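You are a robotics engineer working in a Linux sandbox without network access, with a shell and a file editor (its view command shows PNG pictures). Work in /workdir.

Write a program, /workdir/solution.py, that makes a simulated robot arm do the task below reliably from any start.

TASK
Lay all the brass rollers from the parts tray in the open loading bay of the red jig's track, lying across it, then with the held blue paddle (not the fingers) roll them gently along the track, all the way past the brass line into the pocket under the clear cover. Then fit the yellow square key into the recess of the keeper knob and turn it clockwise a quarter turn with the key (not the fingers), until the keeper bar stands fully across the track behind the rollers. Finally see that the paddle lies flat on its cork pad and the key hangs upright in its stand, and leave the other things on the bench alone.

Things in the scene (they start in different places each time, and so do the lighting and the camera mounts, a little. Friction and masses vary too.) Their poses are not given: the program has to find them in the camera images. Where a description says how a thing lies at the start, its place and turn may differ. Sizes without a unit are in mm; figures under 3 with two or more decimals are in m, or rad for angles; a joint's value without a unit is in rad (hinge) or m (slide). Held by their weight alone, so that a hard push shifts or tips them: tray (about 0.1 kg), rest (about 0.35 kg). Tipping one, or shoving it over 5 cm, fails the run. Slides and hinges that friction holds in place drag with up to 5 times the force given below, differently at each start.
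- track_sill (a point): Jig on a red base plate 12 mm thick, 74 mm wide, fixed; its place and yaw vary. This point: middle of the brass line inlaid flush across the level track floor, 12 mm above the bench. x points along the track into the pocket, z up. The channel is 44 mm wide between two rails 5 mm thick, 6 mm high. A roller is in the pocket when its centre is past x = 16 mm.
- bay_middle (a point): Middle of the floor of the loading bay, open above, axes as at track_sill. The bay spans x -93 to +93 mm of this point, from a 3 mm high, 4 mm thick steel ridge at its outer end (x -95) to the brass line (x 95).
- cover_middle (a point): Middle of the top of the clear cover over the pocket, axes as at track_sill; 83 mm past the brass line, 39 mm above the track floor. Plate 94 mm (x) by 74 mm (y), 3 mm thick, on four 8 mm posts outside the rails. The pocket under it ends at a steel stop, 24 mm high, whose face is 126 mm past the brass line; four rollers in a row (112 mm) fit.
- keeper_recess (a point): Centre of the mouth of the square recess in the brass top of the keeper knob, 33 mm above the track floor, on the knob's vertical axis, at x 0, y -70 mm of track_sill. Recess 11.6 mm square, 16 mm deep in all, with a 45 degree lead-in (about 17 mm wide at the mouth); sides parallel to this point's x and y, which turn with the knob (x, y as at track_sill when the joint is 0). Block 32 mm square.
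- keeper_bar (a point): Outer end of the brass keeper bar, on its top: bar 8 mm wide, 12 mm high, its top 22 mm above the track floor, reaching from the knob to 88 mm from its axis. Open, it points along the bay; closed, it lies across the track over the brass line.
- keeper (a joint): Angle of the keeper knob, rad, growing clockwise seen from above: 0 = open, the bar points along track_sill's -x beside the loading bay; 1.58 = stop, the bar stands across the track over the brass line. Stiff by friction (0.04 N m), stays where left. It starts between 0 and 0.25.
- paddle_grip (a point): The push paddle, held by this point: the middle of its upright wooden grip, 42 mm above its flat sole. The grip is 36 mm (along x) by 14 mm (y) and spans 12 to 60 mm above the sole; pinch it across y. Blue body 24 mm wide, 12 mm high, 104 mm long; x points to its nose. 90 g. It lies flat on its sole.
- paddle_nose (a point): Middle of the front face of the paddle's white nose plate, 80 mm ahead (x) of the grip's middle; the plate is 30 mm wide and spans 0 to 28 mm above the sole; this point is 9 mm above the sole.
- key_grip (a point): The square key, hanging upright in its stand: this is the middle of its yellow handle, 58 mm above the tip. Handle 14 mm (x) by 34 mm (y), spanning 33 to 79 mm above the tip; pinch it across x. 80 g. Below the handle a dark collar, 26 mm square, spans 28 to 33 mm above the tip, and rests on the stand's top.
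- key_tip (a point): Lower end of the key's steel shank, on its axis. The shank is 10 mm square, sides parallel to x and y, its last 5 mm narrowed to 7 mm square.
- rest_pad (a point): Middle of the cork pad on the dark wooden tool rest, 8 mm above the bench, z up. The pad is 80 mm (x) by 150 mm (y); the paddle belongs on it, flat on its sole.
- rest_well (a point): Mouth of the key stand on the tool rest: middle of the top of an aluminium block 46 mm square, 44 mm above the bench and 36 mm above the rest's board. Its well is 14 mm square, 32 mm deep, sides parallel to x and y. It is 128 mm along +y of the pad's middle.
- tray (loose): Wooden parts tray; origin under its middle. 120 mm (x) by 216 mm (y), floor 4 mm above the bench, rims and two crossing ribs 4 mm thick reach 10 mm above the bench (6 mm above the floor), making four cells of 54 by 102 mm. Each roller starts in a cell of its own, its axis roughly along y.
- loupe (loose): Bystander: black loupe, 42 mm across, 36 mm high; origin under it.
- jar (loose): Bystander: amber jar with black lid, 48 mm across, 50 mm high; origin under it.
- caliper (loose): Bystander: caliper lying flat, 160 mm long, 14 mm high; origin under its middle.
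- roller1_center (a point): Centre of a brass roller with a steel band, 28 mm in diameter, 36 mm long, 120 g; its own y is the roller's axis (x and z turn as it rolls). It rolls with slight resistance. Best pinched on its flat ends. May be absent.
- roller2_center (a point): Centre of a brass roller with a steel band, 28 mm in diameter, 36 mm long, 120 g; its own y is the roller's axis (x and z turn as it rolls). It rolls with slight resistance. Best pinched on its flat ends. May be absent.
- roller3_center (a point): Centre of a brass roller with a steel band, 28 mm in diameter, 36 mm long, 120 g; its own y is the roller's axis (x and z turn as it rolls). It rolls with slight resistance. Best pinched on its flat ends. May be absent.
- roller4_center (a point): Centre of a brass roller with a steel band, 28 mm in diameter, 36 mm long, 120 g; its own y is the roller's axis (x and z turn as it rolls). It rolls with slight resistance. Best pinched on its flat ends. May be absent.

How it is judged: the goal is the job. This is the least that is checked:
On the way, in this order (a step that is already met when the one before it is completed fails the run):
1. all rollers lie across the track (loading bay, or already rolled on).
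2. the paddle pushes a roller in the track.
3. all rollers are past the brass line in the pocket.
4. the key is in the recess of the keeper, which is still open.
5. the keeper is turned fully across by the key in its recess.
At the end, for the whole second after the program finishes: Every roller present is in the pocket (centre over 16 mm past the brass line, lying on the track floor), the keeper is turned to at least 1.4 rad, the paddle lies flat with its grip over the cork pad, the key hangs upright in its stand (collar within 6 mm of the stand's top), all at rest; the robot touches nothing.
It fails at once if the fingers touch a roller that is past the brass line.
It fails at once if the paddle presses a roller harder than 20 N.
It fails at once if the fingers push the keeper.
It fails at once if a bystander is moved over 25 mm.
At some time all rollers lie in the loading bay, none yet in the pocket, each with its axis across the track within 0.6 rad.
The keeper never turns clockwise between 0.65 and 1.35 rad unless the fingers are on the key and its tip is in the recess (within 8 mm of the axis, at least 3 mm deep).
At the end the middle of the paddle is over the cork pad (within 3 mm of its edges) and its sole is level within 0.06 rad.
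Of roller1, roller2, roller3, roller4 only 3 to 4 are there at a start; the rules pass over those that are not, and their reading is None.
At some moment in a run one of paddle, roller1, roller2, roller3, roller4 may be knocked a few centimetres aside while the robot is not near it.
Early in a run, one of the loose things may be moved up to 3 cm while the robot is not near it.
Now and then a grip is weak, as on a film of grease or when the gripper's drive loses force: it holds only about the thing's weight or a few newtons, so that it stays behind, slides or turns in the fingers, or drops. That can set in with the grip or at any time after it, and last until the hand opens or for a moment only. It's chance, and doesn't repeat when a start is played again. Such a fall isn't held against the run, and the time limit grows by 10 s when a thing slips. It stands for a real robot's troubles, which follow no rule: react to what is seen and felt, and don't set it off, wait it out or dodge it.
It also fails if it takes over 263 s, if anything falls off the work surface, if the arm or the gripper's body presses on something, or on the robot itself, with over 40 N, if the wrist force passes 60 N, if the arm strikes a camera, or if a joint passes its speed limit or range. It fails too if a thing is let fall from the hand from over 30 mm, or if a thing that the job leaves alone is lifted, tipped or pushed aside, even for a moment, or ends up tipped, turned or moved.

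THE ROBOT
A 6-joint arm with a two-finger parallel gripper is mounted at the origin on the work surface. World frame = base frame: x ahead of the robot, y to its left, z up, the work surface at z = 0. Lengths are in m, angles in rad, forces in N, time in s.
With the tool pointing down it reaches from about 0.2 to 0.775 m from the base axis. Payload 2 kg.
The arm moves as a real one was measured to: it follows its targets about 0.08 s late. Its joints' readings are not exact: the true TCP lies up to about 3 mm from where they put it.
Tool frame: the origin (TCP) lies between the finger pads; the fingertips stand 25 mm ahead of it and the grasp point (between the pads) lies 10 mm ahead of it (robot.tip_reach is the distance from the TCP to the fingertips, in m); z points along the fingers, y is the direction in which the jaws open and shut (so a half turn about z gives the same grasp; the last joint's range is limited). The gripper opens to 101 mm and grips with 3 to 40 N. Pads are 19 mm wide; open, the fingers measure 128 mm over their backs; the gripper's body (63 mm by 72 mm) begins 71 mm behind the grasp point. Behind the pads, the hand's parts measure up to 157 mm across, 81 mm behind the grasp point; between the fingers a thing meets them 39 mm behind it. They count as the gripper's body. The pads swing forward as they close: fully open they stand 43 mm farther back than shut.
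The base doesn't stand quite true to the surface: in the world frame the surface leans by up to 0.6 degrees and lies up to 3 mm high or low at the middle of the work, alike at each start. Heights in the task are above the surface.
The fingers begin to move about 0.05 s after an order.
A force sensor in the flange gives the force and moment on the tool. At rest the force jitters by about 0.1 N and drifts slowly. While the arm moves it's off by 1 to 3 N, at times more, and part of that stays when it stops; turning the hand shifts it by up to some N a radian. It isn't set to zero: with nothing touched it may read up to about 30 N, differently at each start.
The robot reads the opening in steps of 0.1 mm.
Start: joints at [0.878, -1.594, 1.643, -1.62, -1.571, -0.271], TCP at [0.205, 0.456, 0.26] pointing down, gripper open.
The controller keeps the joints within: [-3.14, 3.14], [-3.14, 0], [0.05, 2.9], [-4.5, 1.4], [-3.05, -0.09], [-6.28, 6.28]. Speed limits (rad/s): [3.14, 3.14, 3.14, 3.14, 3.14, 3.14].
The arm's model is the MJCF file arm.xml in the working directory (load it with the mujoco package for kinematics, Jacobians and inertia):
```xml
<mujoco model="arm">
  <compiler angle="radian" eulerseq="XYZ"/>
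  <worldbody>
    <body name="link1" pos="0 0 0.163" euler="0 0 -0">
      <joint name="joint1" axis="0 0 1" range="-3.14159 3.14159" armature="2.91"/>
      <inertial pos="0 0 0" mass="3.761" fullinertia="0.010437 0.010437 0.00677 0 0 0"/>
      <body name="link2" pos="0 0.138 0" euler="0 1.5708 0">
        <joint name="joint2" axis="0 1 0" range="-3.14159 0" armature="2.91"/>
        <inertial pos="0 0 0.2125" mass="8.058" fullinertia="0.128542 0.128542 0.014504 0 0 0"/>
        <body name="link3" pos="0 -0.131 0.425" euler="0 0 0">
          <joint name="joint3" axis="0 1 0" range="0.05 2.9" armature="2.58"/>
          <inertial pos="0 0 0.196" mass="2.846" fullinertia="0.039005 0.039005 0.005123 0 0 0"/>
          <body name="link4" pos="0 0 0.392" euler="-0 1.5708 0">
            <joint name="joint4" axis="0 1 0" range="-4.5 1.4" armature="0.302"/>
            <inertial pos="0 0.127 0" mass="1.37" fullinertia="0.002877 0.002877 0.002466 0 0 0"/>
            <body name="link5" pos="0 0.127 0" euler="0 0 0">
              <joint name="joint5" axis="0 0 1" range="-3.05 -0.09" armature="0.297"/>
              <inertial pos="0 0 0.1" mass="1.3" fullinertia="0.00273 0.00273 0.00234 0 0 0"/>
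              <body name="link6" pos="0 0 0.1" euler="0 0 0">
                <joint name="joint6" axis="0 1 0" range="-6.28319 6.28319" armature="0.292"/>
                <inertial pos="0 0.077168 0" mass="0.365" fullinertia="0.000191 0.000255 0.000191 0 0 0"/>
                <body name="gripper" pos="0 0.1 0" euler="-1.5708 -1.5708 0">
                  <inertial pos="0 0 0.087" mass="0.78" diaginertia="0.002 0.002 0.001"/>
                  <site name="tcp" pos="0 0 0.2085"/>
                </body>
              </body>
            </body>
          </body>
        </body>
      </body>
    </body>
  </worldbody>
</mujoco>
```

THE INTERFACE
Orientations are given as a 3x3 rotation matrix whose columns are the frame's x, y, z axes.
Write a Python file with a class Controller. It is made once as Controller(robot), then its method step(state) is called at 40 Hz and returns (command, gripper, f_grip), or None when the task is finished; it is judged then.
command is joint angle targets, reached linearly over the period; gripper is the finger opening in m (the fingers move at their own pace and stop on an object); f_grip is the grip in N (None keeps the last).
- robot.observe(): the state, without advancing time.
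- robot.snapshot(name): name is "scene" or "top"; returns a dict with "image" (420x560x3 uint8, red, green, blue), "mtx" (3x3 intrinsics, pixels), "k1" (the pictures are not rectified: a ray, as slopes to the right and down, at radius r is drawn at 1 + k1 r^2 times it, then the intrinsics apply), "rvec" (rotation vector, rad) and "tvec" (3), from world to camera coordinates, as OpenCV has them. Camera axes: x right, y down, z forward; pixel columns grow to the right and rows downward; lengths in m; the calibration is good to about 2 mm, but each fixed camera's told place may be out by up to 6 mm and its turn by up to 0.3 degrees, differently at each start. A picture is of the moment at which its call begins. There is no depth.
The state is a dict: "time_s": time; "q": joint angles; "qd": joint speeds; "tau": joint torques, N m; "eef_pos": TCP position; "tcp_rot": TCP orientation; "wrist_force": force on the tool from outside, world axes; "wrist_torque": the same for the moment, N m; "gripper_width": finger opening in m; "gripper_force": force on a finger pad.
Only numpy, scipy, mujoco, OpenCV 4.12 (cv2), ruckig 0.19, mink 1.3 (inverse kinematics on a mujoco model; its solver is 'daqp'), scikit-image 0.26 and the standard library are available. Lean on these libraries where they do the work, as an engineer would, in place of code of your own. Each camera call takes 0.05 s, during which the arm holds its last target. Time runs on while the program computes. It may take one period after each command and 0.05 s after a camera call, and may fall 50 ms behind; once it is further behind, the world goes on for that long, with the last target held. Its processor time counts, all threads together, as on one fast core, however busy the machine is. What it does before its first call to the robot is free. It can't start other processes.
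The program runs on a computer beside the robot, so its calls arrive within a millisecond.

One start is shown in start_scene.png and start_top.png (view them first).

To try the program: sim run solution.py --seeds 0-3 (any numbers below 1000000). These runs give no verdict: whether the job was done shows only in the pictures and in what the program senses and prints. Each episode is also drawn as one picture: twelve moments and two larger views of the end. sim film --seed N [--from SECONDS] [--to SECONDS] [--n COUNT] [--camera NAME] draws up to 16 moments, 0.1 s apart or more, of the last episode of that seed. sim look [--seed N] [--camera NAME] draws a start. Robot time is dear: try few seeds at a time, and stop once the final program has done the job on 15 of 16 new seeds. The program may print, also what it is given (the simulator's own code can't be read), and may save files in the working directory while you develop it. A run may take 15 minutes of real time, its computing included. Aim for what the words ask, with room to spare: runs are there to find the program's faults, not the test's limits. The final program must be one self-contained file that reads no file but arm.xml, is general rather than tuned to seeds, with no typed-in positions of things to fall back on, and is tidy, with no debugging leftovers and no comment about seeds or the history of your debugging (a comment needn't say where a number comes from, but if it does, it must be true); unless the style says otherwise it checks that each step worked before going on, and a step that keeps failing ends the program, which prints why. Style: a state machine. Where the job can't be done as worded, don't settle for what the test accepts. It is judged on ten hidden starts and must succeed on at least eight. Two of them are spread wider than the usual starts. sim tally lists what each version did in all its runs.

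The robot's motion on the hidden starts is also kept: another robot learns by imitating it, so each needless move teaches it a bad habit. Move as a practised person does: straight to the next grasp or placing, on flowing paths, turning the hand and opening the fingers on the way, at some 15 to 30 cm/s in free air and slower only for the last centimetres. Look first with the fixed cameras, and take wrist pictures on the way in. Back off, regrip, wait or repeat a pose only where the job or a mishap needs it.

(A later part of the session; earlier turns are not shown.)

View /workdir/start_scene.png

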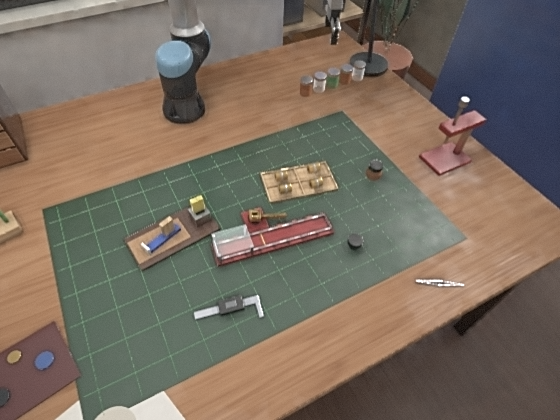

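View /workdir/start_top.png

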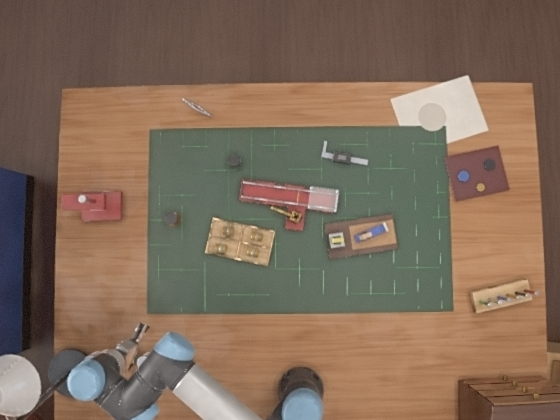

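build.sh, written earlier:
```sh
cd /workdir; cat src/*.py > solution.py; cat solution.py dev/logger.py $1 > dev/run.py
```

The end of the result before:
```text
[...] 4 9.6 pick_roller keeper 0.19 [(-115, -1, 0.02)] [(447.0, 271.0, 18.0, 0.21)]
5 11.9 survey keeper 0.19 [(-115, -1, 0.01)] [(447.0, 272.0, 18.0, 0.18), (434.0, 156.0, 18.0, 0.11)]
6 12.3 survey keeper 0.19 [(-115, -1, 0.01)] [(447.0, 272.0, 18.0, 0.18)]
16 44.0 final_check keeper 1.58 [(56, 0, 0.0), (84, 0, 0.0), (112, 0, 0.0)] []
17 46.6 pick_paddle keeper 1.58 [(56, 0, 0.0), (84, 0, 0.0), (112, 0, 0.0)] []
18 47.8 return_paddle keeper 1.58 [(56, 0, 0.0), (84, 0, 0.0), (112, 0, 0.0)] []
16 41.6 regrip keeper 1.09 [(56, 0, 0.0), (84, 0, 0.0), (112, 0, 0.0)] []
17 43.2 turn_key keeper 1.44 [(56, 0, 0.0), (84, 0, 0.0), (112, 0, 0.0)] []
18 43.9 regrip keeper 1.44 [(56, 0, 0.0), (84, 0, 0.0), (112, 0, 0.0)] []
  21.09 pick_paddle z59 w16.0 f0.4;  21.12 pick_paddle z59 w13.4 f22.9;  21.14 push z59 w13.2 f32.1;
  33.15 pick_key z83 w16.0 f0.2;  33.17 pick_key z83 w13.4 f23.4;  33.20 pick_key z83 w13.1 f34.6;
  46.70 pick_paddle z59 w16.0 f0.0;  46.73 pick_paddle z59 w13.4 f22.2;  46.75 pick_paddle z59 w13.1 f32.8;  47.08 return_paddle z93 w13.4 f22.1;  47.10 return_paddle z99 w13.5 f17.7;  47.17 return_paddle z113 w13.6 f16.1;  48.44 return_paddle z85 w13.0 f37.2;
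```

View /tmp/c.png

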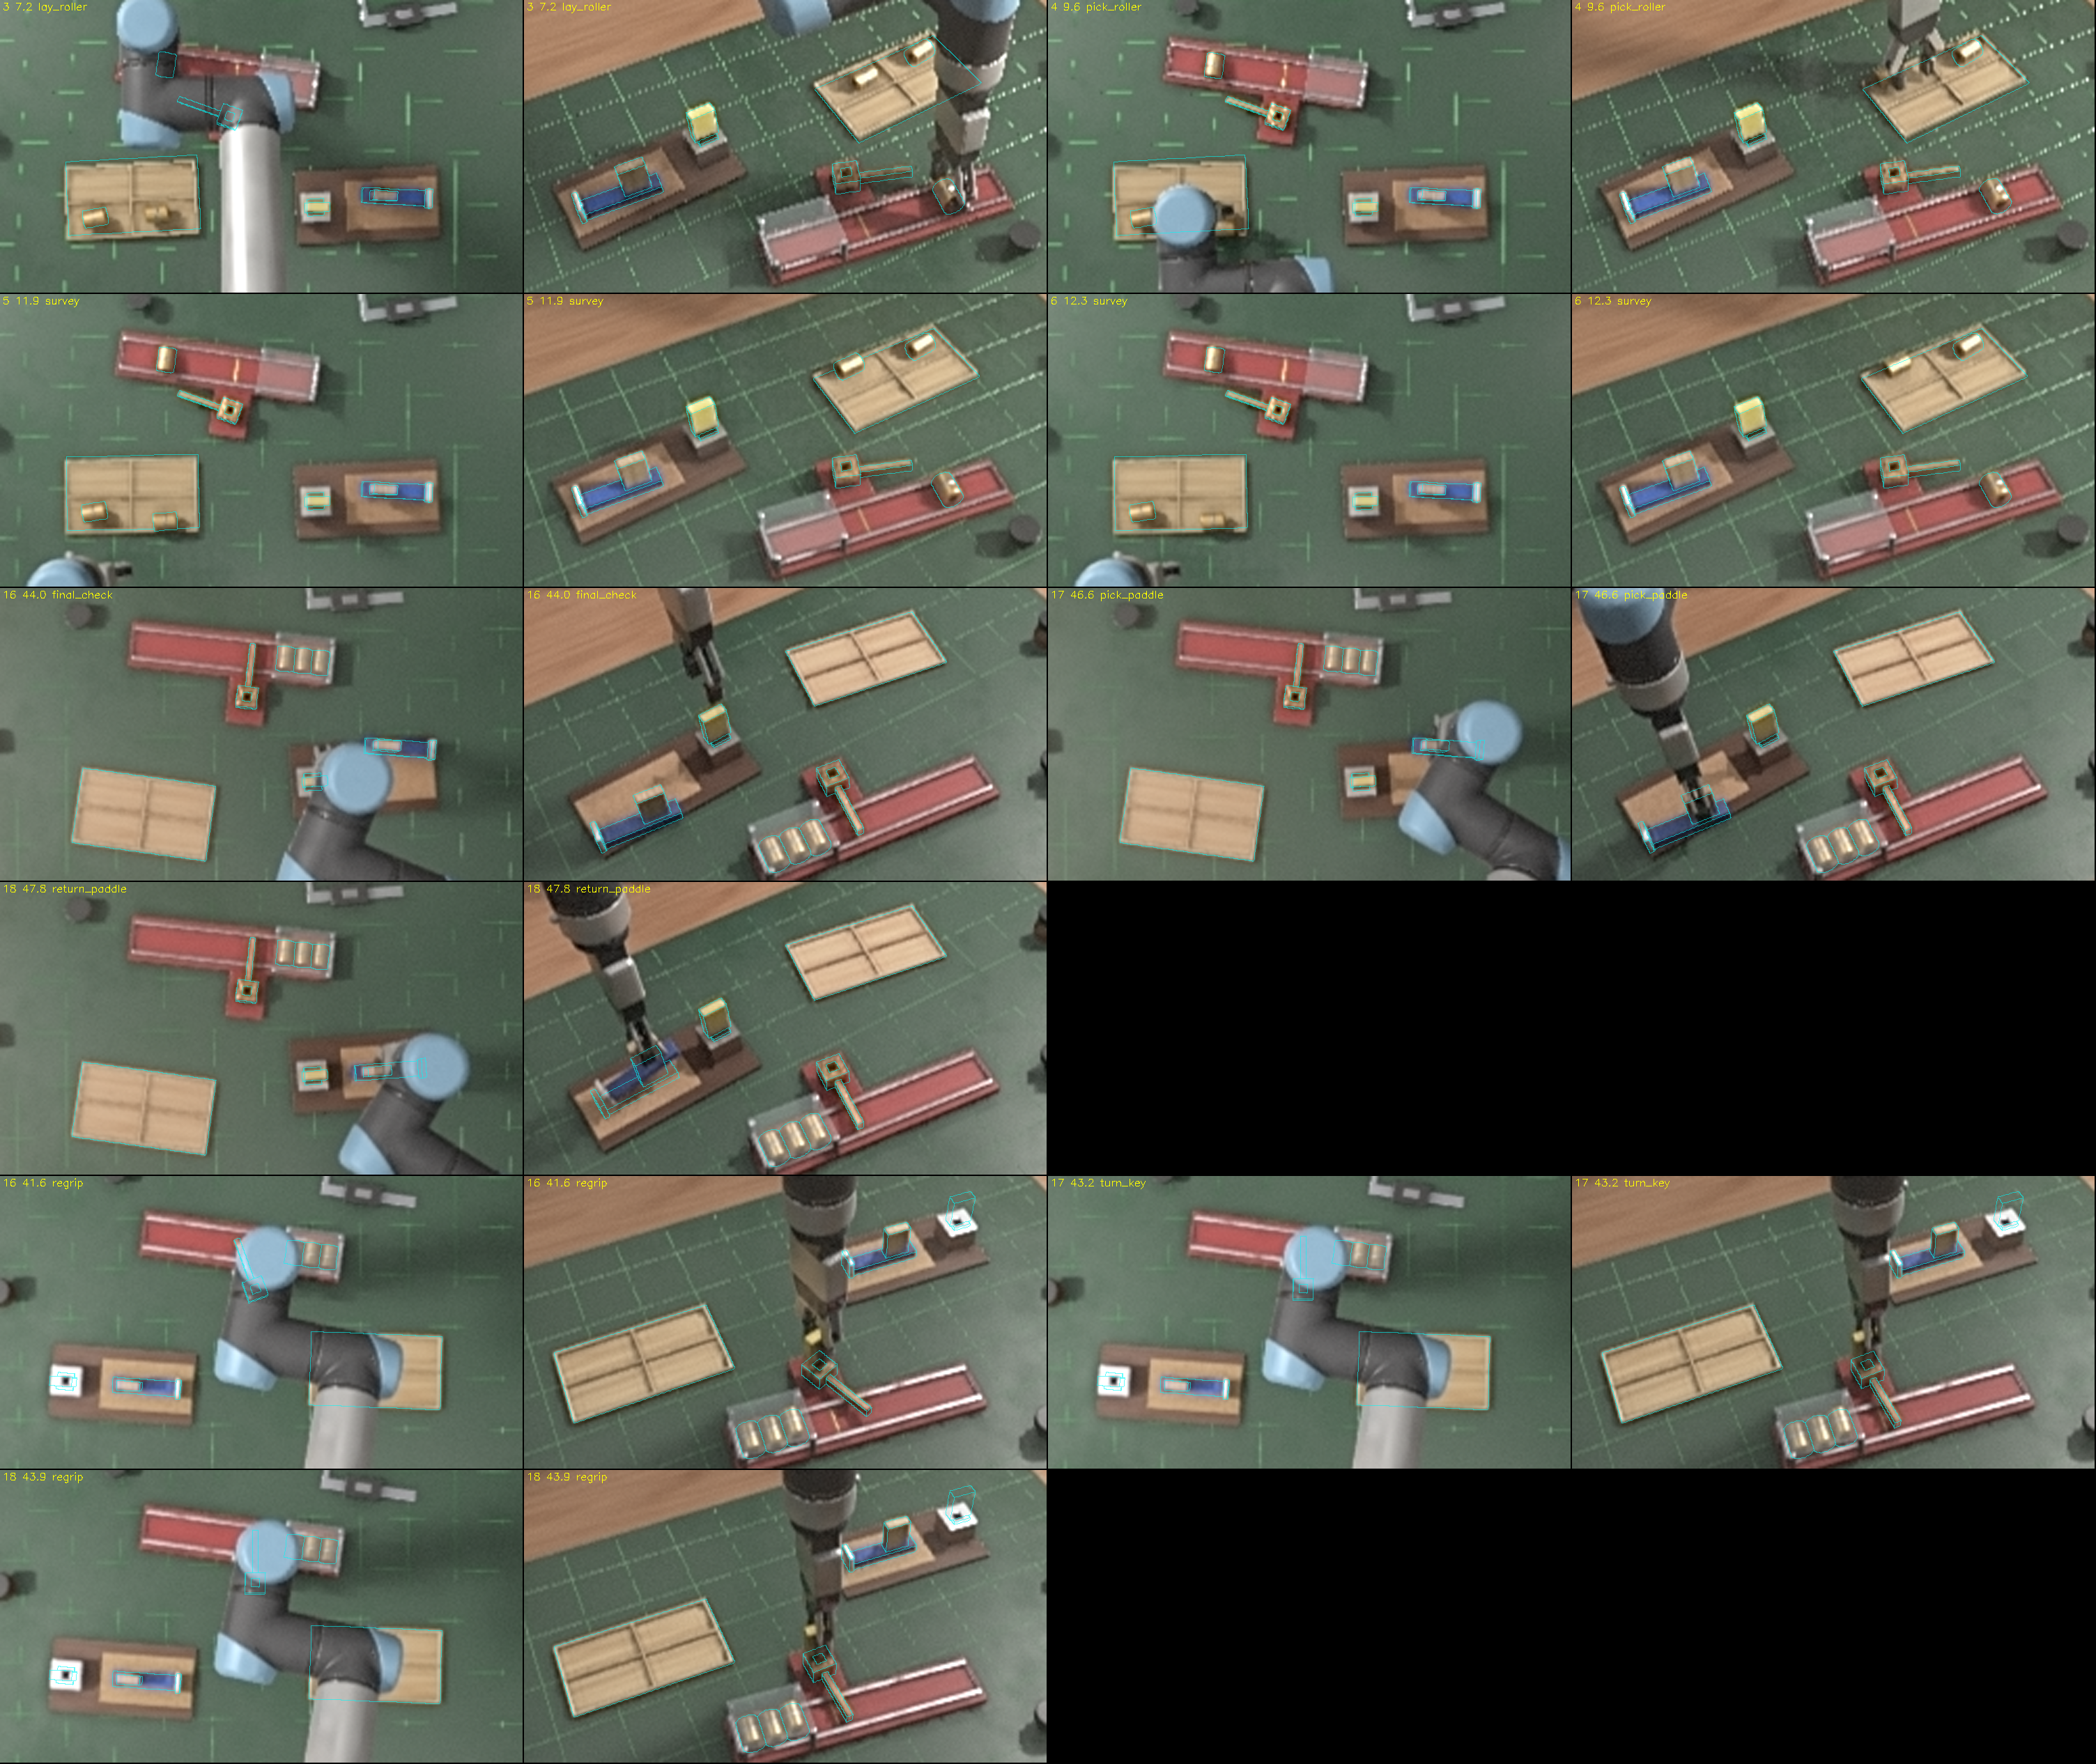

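```bash
cd /workdir && dev/py - <<'E'
from util2 import *
im=np.full((700,1200,3),255,np.uint8);import random
for f in logs()[-16:]:
    R=read(f);tk=[t for t in R['tick'] if t[3]=='turn_key']
    if not tk: continue
    k0=[L['bel']['keeper'] for L in R['look'] if L['cur']=='turn_key'][0]
    t0=tk[0][0]['time_s'];tk=[t for t in tk if t[0]['time_s']<t0+2.6]
    a=np.array([tk[0][1][3]-t[1][3] for t in tk]);m=np.array([t[0]['wrist_torque'][2] for t in tk]);m-=m[:3].mean()
    x=a-(1.58-k0);c=[random.randint(0,200) for _ in range(3)]
    cv2.polylines(im,[np.c_[900+x*500,500-m*450].astype(np.int32)],False,c,1,cv2.LINE_AA)
for x in np.arange(-1.6,.5,.2): cv2.line(im,(int(900+x*500),0),(int(900+x*500),700),(220,220,220));cv2.putText(im,'%.1f'%x,(int(900+x*500),690),0,.4,0)
for y in np.arange(-.4,1.1,.2): cv2.line(im,(0,int(500-y*450)),(1200,int(500-y*450)),(220,220,220));cv2.putText(im,'%.1f'%y,(0,int(500-y*450)),0,.4,0)
cv2.imwrite('/tmp/a.png',im)
E
```

View /tmp/a.png

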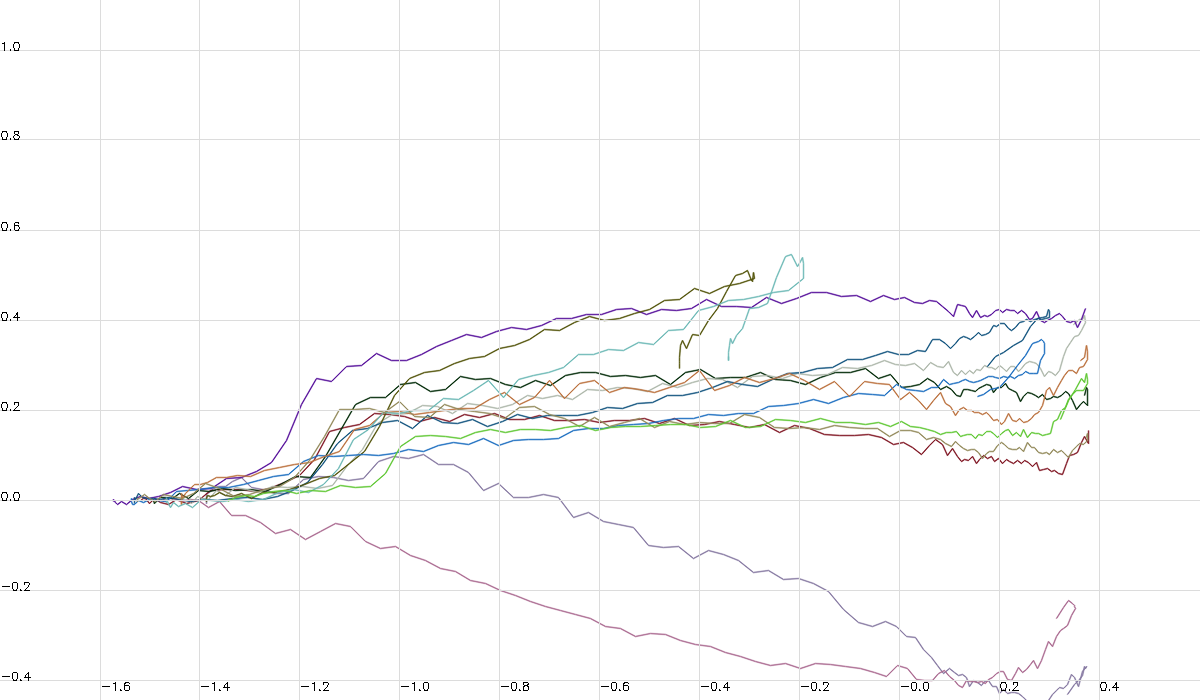

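```bash
cd /workdir && dev/py - <<'E'
from sub import *
between(C,"    def turn_key(","        self.look()\n        scene.keeper = goal",'''    def turn_key(self):
        """Turns the key about its own axis, giving way to side forces, and then slowly on against the keeper's stop.
        The torque reading drifts as the hand turns, so the stop is told by a rise over the drag just before it."""
        scene, goal = self.scene, self.keeper_goal()
        sense, due = np.sign(goal - scene.keeper), abs(goal - scene.keeper) + 0.2  # with the key's play
        zero = yield from self.zero_wrench()
        angle, rate, drag = 0.0, 0.0, 0.0
        while angle < due + 0.22 and self.width < self.held.width + 0.003:
            self.check_held()
            torque = sense * (self.wrench() - zero)[5]
            if torque > (1.0 if angle < due else drag + 0.18):
                break
            if angle < due:
                drag += 0.25 * (torque - drag)
            rate = min(rate + 4 * DT, 1.4, 0.45 + 5 * max(due - angle, 0))
            angle += rate * DT
            side = np.clip(deadband(self.force_on_key(zero)[:2], 1.0) * 0.001, -0.008, 0.008) * DT
            key = nudged(hand_pose(self.target) @ self.in_hand, *side, -sense * rate * DT)
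            self.target = hand_values(key @ inverse(self.in_hand), self.target[3])
            yield
        yield from self.move([self.target + (0, 0, 0, 0.22 * sense, 0)], [0.12], touch=20)  # frees the key
''')
E
sh dev/build.sh; sim run dev/run.py --seeds 23,26-32 | grep -v -e drawn -e printed
```

```text
seed 23: ran (46.06 s, 1.71 s of it while the program computed)
  peaks (forces smoothed over 0.04 s; joint_speed as a share of its limit): {'wrist_N': 5.72, 'joint_speed': 0.47}
    id 1799225763146489012
       press_in short 0.0 shift [-0.67  0.01] 0.9 s
       turned, keeper 1.58 shift [-0.38  0.01]
       press_in short 0.0 shift [0. 0.] 1.5 s
    [  44.6 s] done: 3 rollers are in the pocket, the keeper is closed and the tools are back
    first_look@0 approach@1 pickR@4 layR@6 pickR@9 layR@11 pickR@14 layR@17 pick_paddle@20 push@23 return_paddle@28 pick_key@31 insert_key@33 turn_key@37 return_key@40 final_check@44 end@45
       end: keeper 1.58 track [56, 84, 112] paddle [-0.14 25.04 42.  ]
seed 26: ran (47.82 s, 1.79 s of it while the program computed)
  peaks (forces smoothed over 0.04 s; joint_speed as a share of its limit): {'wrist_N': 5.33, 'joint_speed': 0.56}
    id 1799225763222419936
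       press_in short 0.0 shift [ 0.72 -0.55] 0.9 s
       turned, keeper 1.58 shift [ 0.88 -1.29]
       press_in short 0.0 shift [0. 0.] 1.6 s
    [  46.4 s] done: 4 rollers are in the pocket, the keeper is closed and the tools are back
    first_look@0 approach@1 pickR@4 layR@5 pickR@8 layR@10 pickR@12 layR@14 pickR@17 layR@19 pick_paddle@22 push@24 return_paddle@31 pick_key@34 insert_key@36 turn_key@39 return_key@42 final_check@45 end@46
       end: keeper 1.58 track [28, 56, 84, 112] paddle [-1.74 24.67 42.  ]
seed 27: ran (51.52 s, 1.59 s of it while the program computed)
  peaks (forces smoothed over 0.04 s; joint_speed as a share of its limit): {'wrist_N': 4.6, 'joint_speed': 0.52}
    id 1799225763211108438
       press_in short 0.0 shift [ 0. -0.] 0.9 s
       turned, keeper 1.58 shift [-0.2  -0.51]
       press_in short 0.0 shift [0. 0.] 1.5 s
    [  50.1 s] done: 4 rollers are in the pocket, the keeper is closed and the tools are back
    first_look@0 approach@1 pickR@5 layR@6 pickR@9 layR@12 pickR@14 layR@17 pickR@20 layR@23 pick_paddle@26 push@28 return_paddle@34 pick_key@37 insert_key@39 turn_key@43 return_key@45 final_check@49 end@50
       end: keeper 1.58 track [28, 56, 84, 112] paddle [-0.43 24.41 42.  ]
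seed 28: ran (45.25 s, 1.7 s of it while the program computed)
  peaks (forces smoothed over 0.04 s; joint_speed as a share of its limit): {'wrist_N': 14.59, 'joint_speed': 0.49}
    id 1799225763215999412
       press_in short 0.0 shift [-1.13 -0.78] 1.4 s
       turned, keeper 1.58 shift [ 0.49 -0.5 ]
       press_in short 0.0 shift [0. 0.] 1.5 s
    [  43.8 s] done: 3 rollers are in the pocket, the keeper is closed and the tools are back
    first_look@0 approach@1 pickR@4 layR@6 pickR@8 layR@11 pickR@14 layR@17 pick_paddle@20 push@22 return_paddle@27 pick_key@30 insert_key@33 turn_key@36 return_key@39 final_check@43 end@44
       end: keeper 1.58 track [56, 84, 112] paddle [-0.5  25.08 42.  ]
seed 29: ran (54.66 s, 1.61 s of it while the program computed)
  peaks (forces smoothed over 0.04 s; joint_speed as a share of its limit): {'wrist_N': 19.18, 'joint_speed': 0.51}
    id 1799225802055692522
       press_in short 0.0 shift [-0.08 -0.57] 0.9 s
       turned, keeper 1.58 shift [ 1.1  -0.33]
       press_in short 1.1 shift [-1.08 -0.44] 2.5 s
    [  53.2 s] done: 4 rollers are in the pocket, the keeper is closed and the tools are back
    first_look@0 approach@1 pickR@4 layR@6 pickR@9 layR@12 pickR@15 layR@18 pickR@21 layR@24 approach@27 pick_paddle@29 push@31 return_paddle@36 pick_key@39 insert_key@41 turn_key@45 return_key@47 final_check@52 end@53
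       end: keeper 1.58 track [28, 56, 84, 112] paddle [-1.62 24.81 42.  ]
seed 30: ran (61.49 s, 2.12 s of it while the program computed)
  peaks (forces smoothed over 0.04 s; joint_speed as a share of its limit): {'wrist_N': 14.76, 'joint_speed': 0.46}
    id 1799225803118145442
    [  23.6 s] the paddle has moved in the fingers
    [  26.1 s] the paddle has moved in the fingers
    [  32.1 s] the paddle has moved in the fingers
       press_in short 0.0 shift [0.66 0.  ] 0.9 s
       turned, keeper 1.58 shift [ 0.89 -0.89]
       press_in short 0.0 shift [0. 0.] 1.5 s
    [  60.0 s] done: 3 rollers are in the pocket, the keeper is closed and the tools are back
    first_look@0 approach@1 pickR@4 layR@5 pickR@8 layR@10 pickR@13 layR@15 pick_paddle@18 push@21 return_paddle@24 pick_paddle@27 push@30 return_paddle@32 pick_paddle@36 push@37 return_paddle@44 pick_key@47 insert_key@50 turn_key@53 return_key@55 final_check@59 end@60
       end: keeper 1.58 track [56, 84, 112] paddle [-2.28 24.57 42.  ]
seed 31: ran (52.66 s, 1.61 s of it while the program computed)
  peaks (forces smoothed over 0.04 s; joint_speed as a share of its limit): {'wrist_N': 6.46, 'joint_speed': 0.5}
    id 1799225808410907458
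    [  28.7 s] push: the grip on the paddle gave way
       press_in short 0.0 shift [0. 0.] 0.9 s
       turned, keeper 1.58 shift [ 0.   -0.33]
       press_in short 0.0 shift [0. 0.] 1.5 s
    [  51.3 s] done: 4 rollers are in the pocket, the keeper is closed and the tools are back
    first_look@0 approach@1 pickR@4 layR@6 pickR@9 layR@11 pickR@14 layR@17 pickR@20 layR@22 approach@25 pick_paddle@27 push@28 regrip@29 push@30 return_paddle@35 pick_key@38 insert_key@40 turn_key@44 return_key@46 final_check@50 end@51
       end: keeper 1.58 track [28, 56, 84, 112] paddle [-1.36 26.63 42.  ]
seed 32: ran (58.21 s, 1.88 s of it while the program computed)
  peaks (forces smoothed over 0.04 s; joint_speed as a share of its limit): {'wrist_N': 14.5, 'joint_speed': 0.54}
    id 1799225812656850624
    [  22.5 s] the roller touched down 4 mm early
    [  28.4 s] the paddle has moved in the fingers
       press_in short 0.0 shift [ 1.26 -0.34] 1.0 s
       turned, keeper 1.58 shift [-0.29 -1.85]
       press_in short 0.0 shift [0. 0.] 1.5 s
    [  56.8 s] done: 4 rollers are in the pocket, the keeper is closed and the tools are back
    first_look@0 approach@1 pickR@4 layR@5 pickR@7 layR@10 pickR@12 layR@15 pickR@17 layR@20 pick_paddle@23 push@26 return_paddle@28 pick_paddle@32 push@34 return_paddle@41 pick_key@44 insert_key@46 turn_key@50 return_key@52 final_check@56 end@57
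       end: keeper 1.58 track [28, 56, 84, 112] paddle [-0.93 23.23 42.  ]
8 run
```

```bash
cd /workdir && dev/py dev/grip.py 1799225803118145442 1799225812656850624 | grep -i paddle; dev/py dev/held.py 1799225803118145442 1799225812656850624; dev/py - <<'E'
from util2 import *
R=read(1799225802055692522);trace(R,48.8,52,5)
R=read(1799225763215999412);trace(R,35,36.6,3)
E
```

View /tmp/a.png

```text
1799225803118145442 [(23.65, 'the paddle has moved in the fingers'), (26.15, 'the paddle has moved in the fingers'), (32.125, 'the paddle has moved in the fingers'), (60.0417, 'done: 3 rollers are in the pocket, the keeper is closed and the tools are back')]
  21.12 pick_paddle z59 w16.0 f0.1;  21.15 pick_paddle z59 w13.4 f22.2;  21.18 pick_paddle z59 w13.1 f32.2;  21.52 push z100 w13.2 f30.1;  26.10 return_paddle z94 w13.2 f28.5;
  29.62 pick_paddle z59 w13.4 f22.8;  29.65 pick_paddle z59 w13.1 f32.2;  30.88 push z166 w13.6 f12.9;  30.90 push z166 w13.8 f10.0;  30.95 push z166 w13.0 f40.7;  35.45 return_paddle z63 w13.0 f42.4;  35.52 return_paddle z63 w13.0 f40.0;
  37.43 pick_paddle z59 w16.0 f0.0;  37.46 pick_paddle z59 w13.4 f22.5;  37.48 push z59 w13.2 f31.8;
1799225812656850624 [(22.4583, 'the roller touched down 4 mm early'), (28.4, 'the paddle has moved in the fingers'), (56.7583, 'done: 4 rollers are in the pocket, the keeper is closed and the tools are back')]
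  25.70 pick_paddle z59 w16.0 f0.1;  25.73 pick_paddle z59 w13.4 f23.2;  25.75 push z59 w13.2 f31.9;  28.35 push z114 w13.6 f12.4;  28.38 push z114 w13.8 f9.2;  28.52 return_paddle z114 w13.0 f39.6;  31.86 return_paddle z63 w13.0 f41.4;  31.98 return_paddle z63 w13.0 f39.8;
  33.76 pick_paddle z59 w13.4 f22.8;  33.78 push z59 w13.2 f32.1;
1799225803118145442 9 23.65 push True [-0.29  0.    0.68] 0.170
1799225803118145442 10 26.15 return_paddle True [-1.98  0.   -0.57] 0.106
1799225803118145442 13 32.125 push True [ 0.12  0.   -1.99] 0.135
1799225803118145442 14 34.625 return_paddle False [0. 0. 0.] 0.000
1799225803118145442 17 39.9333 push False [0. 0. 0.] 0.000
1799225803118145442 18 46.0833 return_paddle False [0. 0. 0.] 0.000
1799225803118145442 21 51.2917 insert_key False [0. 0. 0.] 0.000
1799225812656850624 11 28.4 push True [ 2.31  0.   -0.05] -0.120
1799225812656850624 12 31.075 return_paddle False [0. 0. 0.] -0.000
1799225812656850624 15 36.4083 push False [0. 0. 0.] 0.000
1799225812656850624 16 42.8833 return_paddle False [0. 0. 0.] 0.000
1799225812656850624 19 48.0333 insert_key False [0. 0. 0.] 0.000
48.86 return_key [417.59 312.28 146.18] [-1.54  0.  ] [  6.89 -14.63   4.67] [0. 0. 0. 0. 0. 0.] 12.8 44.2
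48.98 return_key [415.21 317.42 137.2 ] [-1.54  0.  ] [ 1.3  -2.91  6.67] [ 1.08  0.02  0.29  0.07  0.03 -0.  ] 12.8 44.2
49.11 return_key [415.21 317.42 129.64] [-1.54  0.  ] [-0.14  0.05  5.62] [ 2.45 -0.89  0.26 -0.14 -0.06  0.  ] 12.8 44.2
49.23 return_key [415.21 317.42 122.14] [-1.54  0.  ] [-0.07  0.01  5.53] [ 1.81 -1.15  0.06 -0.16 -0.07  0.  ] 12.8 44.2
49.36 return_key [415.21 317.42 115.07] [-1.54  0.  ] [-0.05 -0.01  5.12] [ 1.1  -0.96  1.54 -0.17 -0.08 -0.  ] 12.8 44.2
49.48 return_key [415.21 317.42 113.13] [-1.54  0.  ] [-0.09 -0.05  1.06] [ 1.55 -0.33 -0.26 -0.16 -0.08 -0.  ] 12.8 44.2
49.61 return_key [415.21 317.42 113.13] [-1.54  0.  ] [-0.1  -0.04 -0.11] [ 1.74 -0.42  0.45 -0.17 -0.07  0.01] 12.8 44.2
49.73 return_key [415.21 317.42 110.63] [-1.54  0.  ] [0.01 0.01 1.76] [ 1.58 -0.59  0.56 -0.16 -0.08  0.01] 12.8 44.2
49.86 return_key [415.21 317.42 108.13] [-1.54  0.  ] [-0.04 -0.02  1.82] [ 1.07 -0.21  0.16 -0.17 -0.07 -0.  ] 12.8 44.2
49.98 return_key [415.21 317.42 105.63] [-1.54  0.  ] [-0.05 -0.02  1.8 ] [ 1.32 -0.75  0.58 -0.17 -0.07 -0.  ] 12.8 44.2
50.11 return_key [415.21 317.42 103.13] [-1.54  0.  ] [-0.05 -0.02  1.8 ] [ 1.08 -0.69  0.49 -0.16 -0.08  0.  ] 12.8 44.2
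50.23 return_key [415.21 317.42 100.63] [-1.54  0.  ] [-0.05 -0.02  1.8 ] [ 1.28 -0.28  0.1  -0.16 -0.08 -0.01] 12.8 44.2
50.36 return_key [415.21 317.42  98.13] [-1.54  0.  ] [-0.05 -0.02  1.8 ] [ 1.14 -0.53  0.15 -0.16 -0.08  0.01] 12.8 44.2
50.48 return_key [415.21 317.42  95.63] [-1.54  0.  ] [-0.05 -0.02  1.81] [ 0.84 -1.16  1.4  -0.16 -0.08 -0.01] 12.8 44.2
50.61 return_key [415.21 317.42  93.13] [-1.54  0.  ] [-0.05 -0.02  1.8 ] [ 1.02 -0.9   0.25 -0.16 -0.07  0.  ] 12.8 44.2
50.73 return_key [415.21 317.42  90.63] [-1.54  0.  ] [-0.05 -0.02  1.81] [ 1.21 -0.67  0.44 -0.17 -0.07  0.  ] 12.8 44.2
50.86 return_key [415.21 317.42  88.13] [-1.54  0.  ] [-0.05 -0.02  1.81] [ 0.73 -0.81  0.78 -0.17 -0.09 -0.  ] 12.8 44.2
50.98 return_key [415.21 317.42  85.63] [-1.54  0.  ] [-0.05 -0.02  1.81] [ 1.06 -0.86  0.29 -0.16 -0.07 -0.  ] 12.8 44.2
51.11 return_key [414.94 317.32  84.63] [-1.54  0.  ] [0.48 0.21 0.85] [-4.23 -3.11 23.08 -1.05  1.87 -0.01] 12.8 47.6
51.23 return_key [414.66 317.18  84.98] [-1.54  0.  ] [0.62 0.25 0.75] [ 2.89 -0.17  4.55 -0.04 -0.5   0.  ] 12.8 44.8
51.36 return_key [414.57 317.15  85.14] [-1.54  0.  ] [0.69 0.28 0.42] [-0.95 -1.14 16.57 -0.57  0.88  0.01] 12.8 46.7
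51.48 return_key [414.59 317.14  84.4 ] [-1.54  0.  ] [0.43 0.19 1.3 ] [ 2.84  0.37  6.36 -0.01 -0.37  0.01] 12.8 45.0
51.61 return_key [414.41 317.09  85.35] [-1.54  0.  ] [0.61 0.25 0.32] [ 1.72 -0.19  8.28 -0.2  -0.07  0.01] 12.8 45.4
51.73 return_key [414.38 317.07  84.91] [-1.54  0.  ] [0.61 0.25 0.64] [-0.65 -1.63 16.9  -0.53  0.89  0.  ] 12.8 46.7
51.86 return_key [414.32 317.04  84.51] [-1.54  0.  ] [0.42 0.19 1.23] [ 2.79  0.04  3.7  -0.02 -0.38  0.01] 12.8 44.8
51.98 return_key [414.09 316.98  85.3 ] [-1.54  0.  ] [0.75 0.32 0.29] [ 0.44 -1.35 14.01 -0.49  0.64  0.01] 12.8 46.4
35.07 insert_key [586.37  87.26 114.13] [2.83 0.  ] [-0.18 -0.    0.57] [0. 0. 0. 0. 0. 0.] 13.1 34.4
35.14 insert_key [586.37  87.26 114.13] [2.83 0.  ] [-0.15  0.01 -0.15] [-0.48 -0.19  0.99  0.01 -0.01 -0.  ] 13.1 34.4
35.22 insert_key [586.37  87.26 113.13] [2.83 0.  ] [-0.08  0.    0.86] [-0.21 -0.07  1.28  0.01 -0.   -0.  ] 13.1 34.4
35.29 insert_key [586.37  87.26 111.63] [2.83 0.  ] [ 0.01 -0.    1.74] [ 0.24  0.04  0.56 -0.   -0.01  0.  ] 13.1 34.4
35.37 insert_key [586.37  87.26 110.13] [2.83 0.  ] [-0.03 -0.    1.83] [ 0.64  0.21  0.8   0.   -0.   -0.02] 13.1 34.4
35.44 insert_key [586.37  87.26 108.63] [2.83 0.  ] [-0.04  0.01  1.81] [-0.35 -0.07 -0.04 -0.01 -0.02 -0.  ] 13.1 34.4
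35.52 insert_key [586.37  87.26 107.13] [2.83 0.  ] [-0.06 -0.    1.79] [ 0.41 -0.44  0.37 -0.    0.01 -0.02] 13.1 34.4
35.59 insert_key [586.37  87.26 105.63] [2.83 0.  ] [-0.05  0.01  1.79] [-0.06 -0.17  1.23  0.02  0.   -0.  ] 13.1 34.4
35.67 insert_key [586.35  87.21 104.2 ] [2.83 0.  ] [-0.02 -0.04  1.76] [-0.78 -1.85  4.29 -0.65  0.32 -0.  ] 13.1 34.9
35.74 insert_key [586.02  87.07 104.71] [2.83 0.  ] [ 0.54 -0.15  0.56] [-5.21 -1.94 17.59 -0.61  1.95 -0.01] 13.1 36.8
35.82 insert_key [585.7   87.   105.24] [2.83 0.  ] [ 0.62 -0.1   0.19] [-2.48 -1.3   9.92 -0.39  0.99 -0.01] 13.1 35.8
35.89 insert_key [585.64  86.93 104.33] [2.83 0.  ] [ 0.39 -0.09  1.25] [-0.04 -1.08  5.41 -0.38  0.25 -0.02] 13.1 35.1
35.97 insert_key [585.53  86.87 104.52] [2.83 0.  ] [ 0.52 -0.11  0.75] [-1.48 -1.17 12.99 -0.37  0.82 -0.01] 13.1 36.2
36.04 insert_key [585.39  86.83 104.91] [2.83 0.  ] [ 0.56 -0.11  0.41] [-0.95 -0.76  9.04 -0.27  0.48 -0.01] 13.1 35.7
36.12 insert_key [585.37  86.79 104.23] [2.83 0.  ] [ 0.42 -0.09  1.17] [ 0.13 -1.13  6.99 -0.28  0.14 -0.01] 13.1 35.3
36.19 insert_key [585.27  86.68 103.1 ] [2.83 0.  ] [ 0.24 -0.13  1.66] [-0.89 -2.27  1.24 -0.56  0.45  0.  ] 13.1 34.5
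36.27 insert_key [585.25  86.6  101.6 ] [2.83 0.  ] [ 0.01 -0.09  1.81] [ 0.38 -1.98  1.09 -0.42  0.15 -0.01] 13.1 34.5
36.34 insert_key [585.24  86.55 100.1 ] [2.83 0.  ] [-0.04 -0.08  1.83] [ 0.61 -1.73  1.37 -0.31  0.14 -0.02] 13.1 34.5
36.42 insert_key [585.24  86.51  98.6 ] [2.83 0.  ] [-0.05 -0.07  1.81] [ 0.5  -1.17  1.24 -0.28  0.11 -0.02] 13.1 34.5
36.49 turn_key [585.24  86.48  97.6 ] [2.83 0.  ] [-0.06 -0.08  1.3 ] [ 0.63 -1.19  0.7  -0.24  0.09 -0.02] 13.1 34.5
36.57 turn_key [585.24  86.48  97.6 ] [ 2.83 -0.  ] [-0.12 -0.09  0.1 ] [ 0.49 -0.63  0.67 -0.21  0.07 -0.02] 13.1 34.5
```

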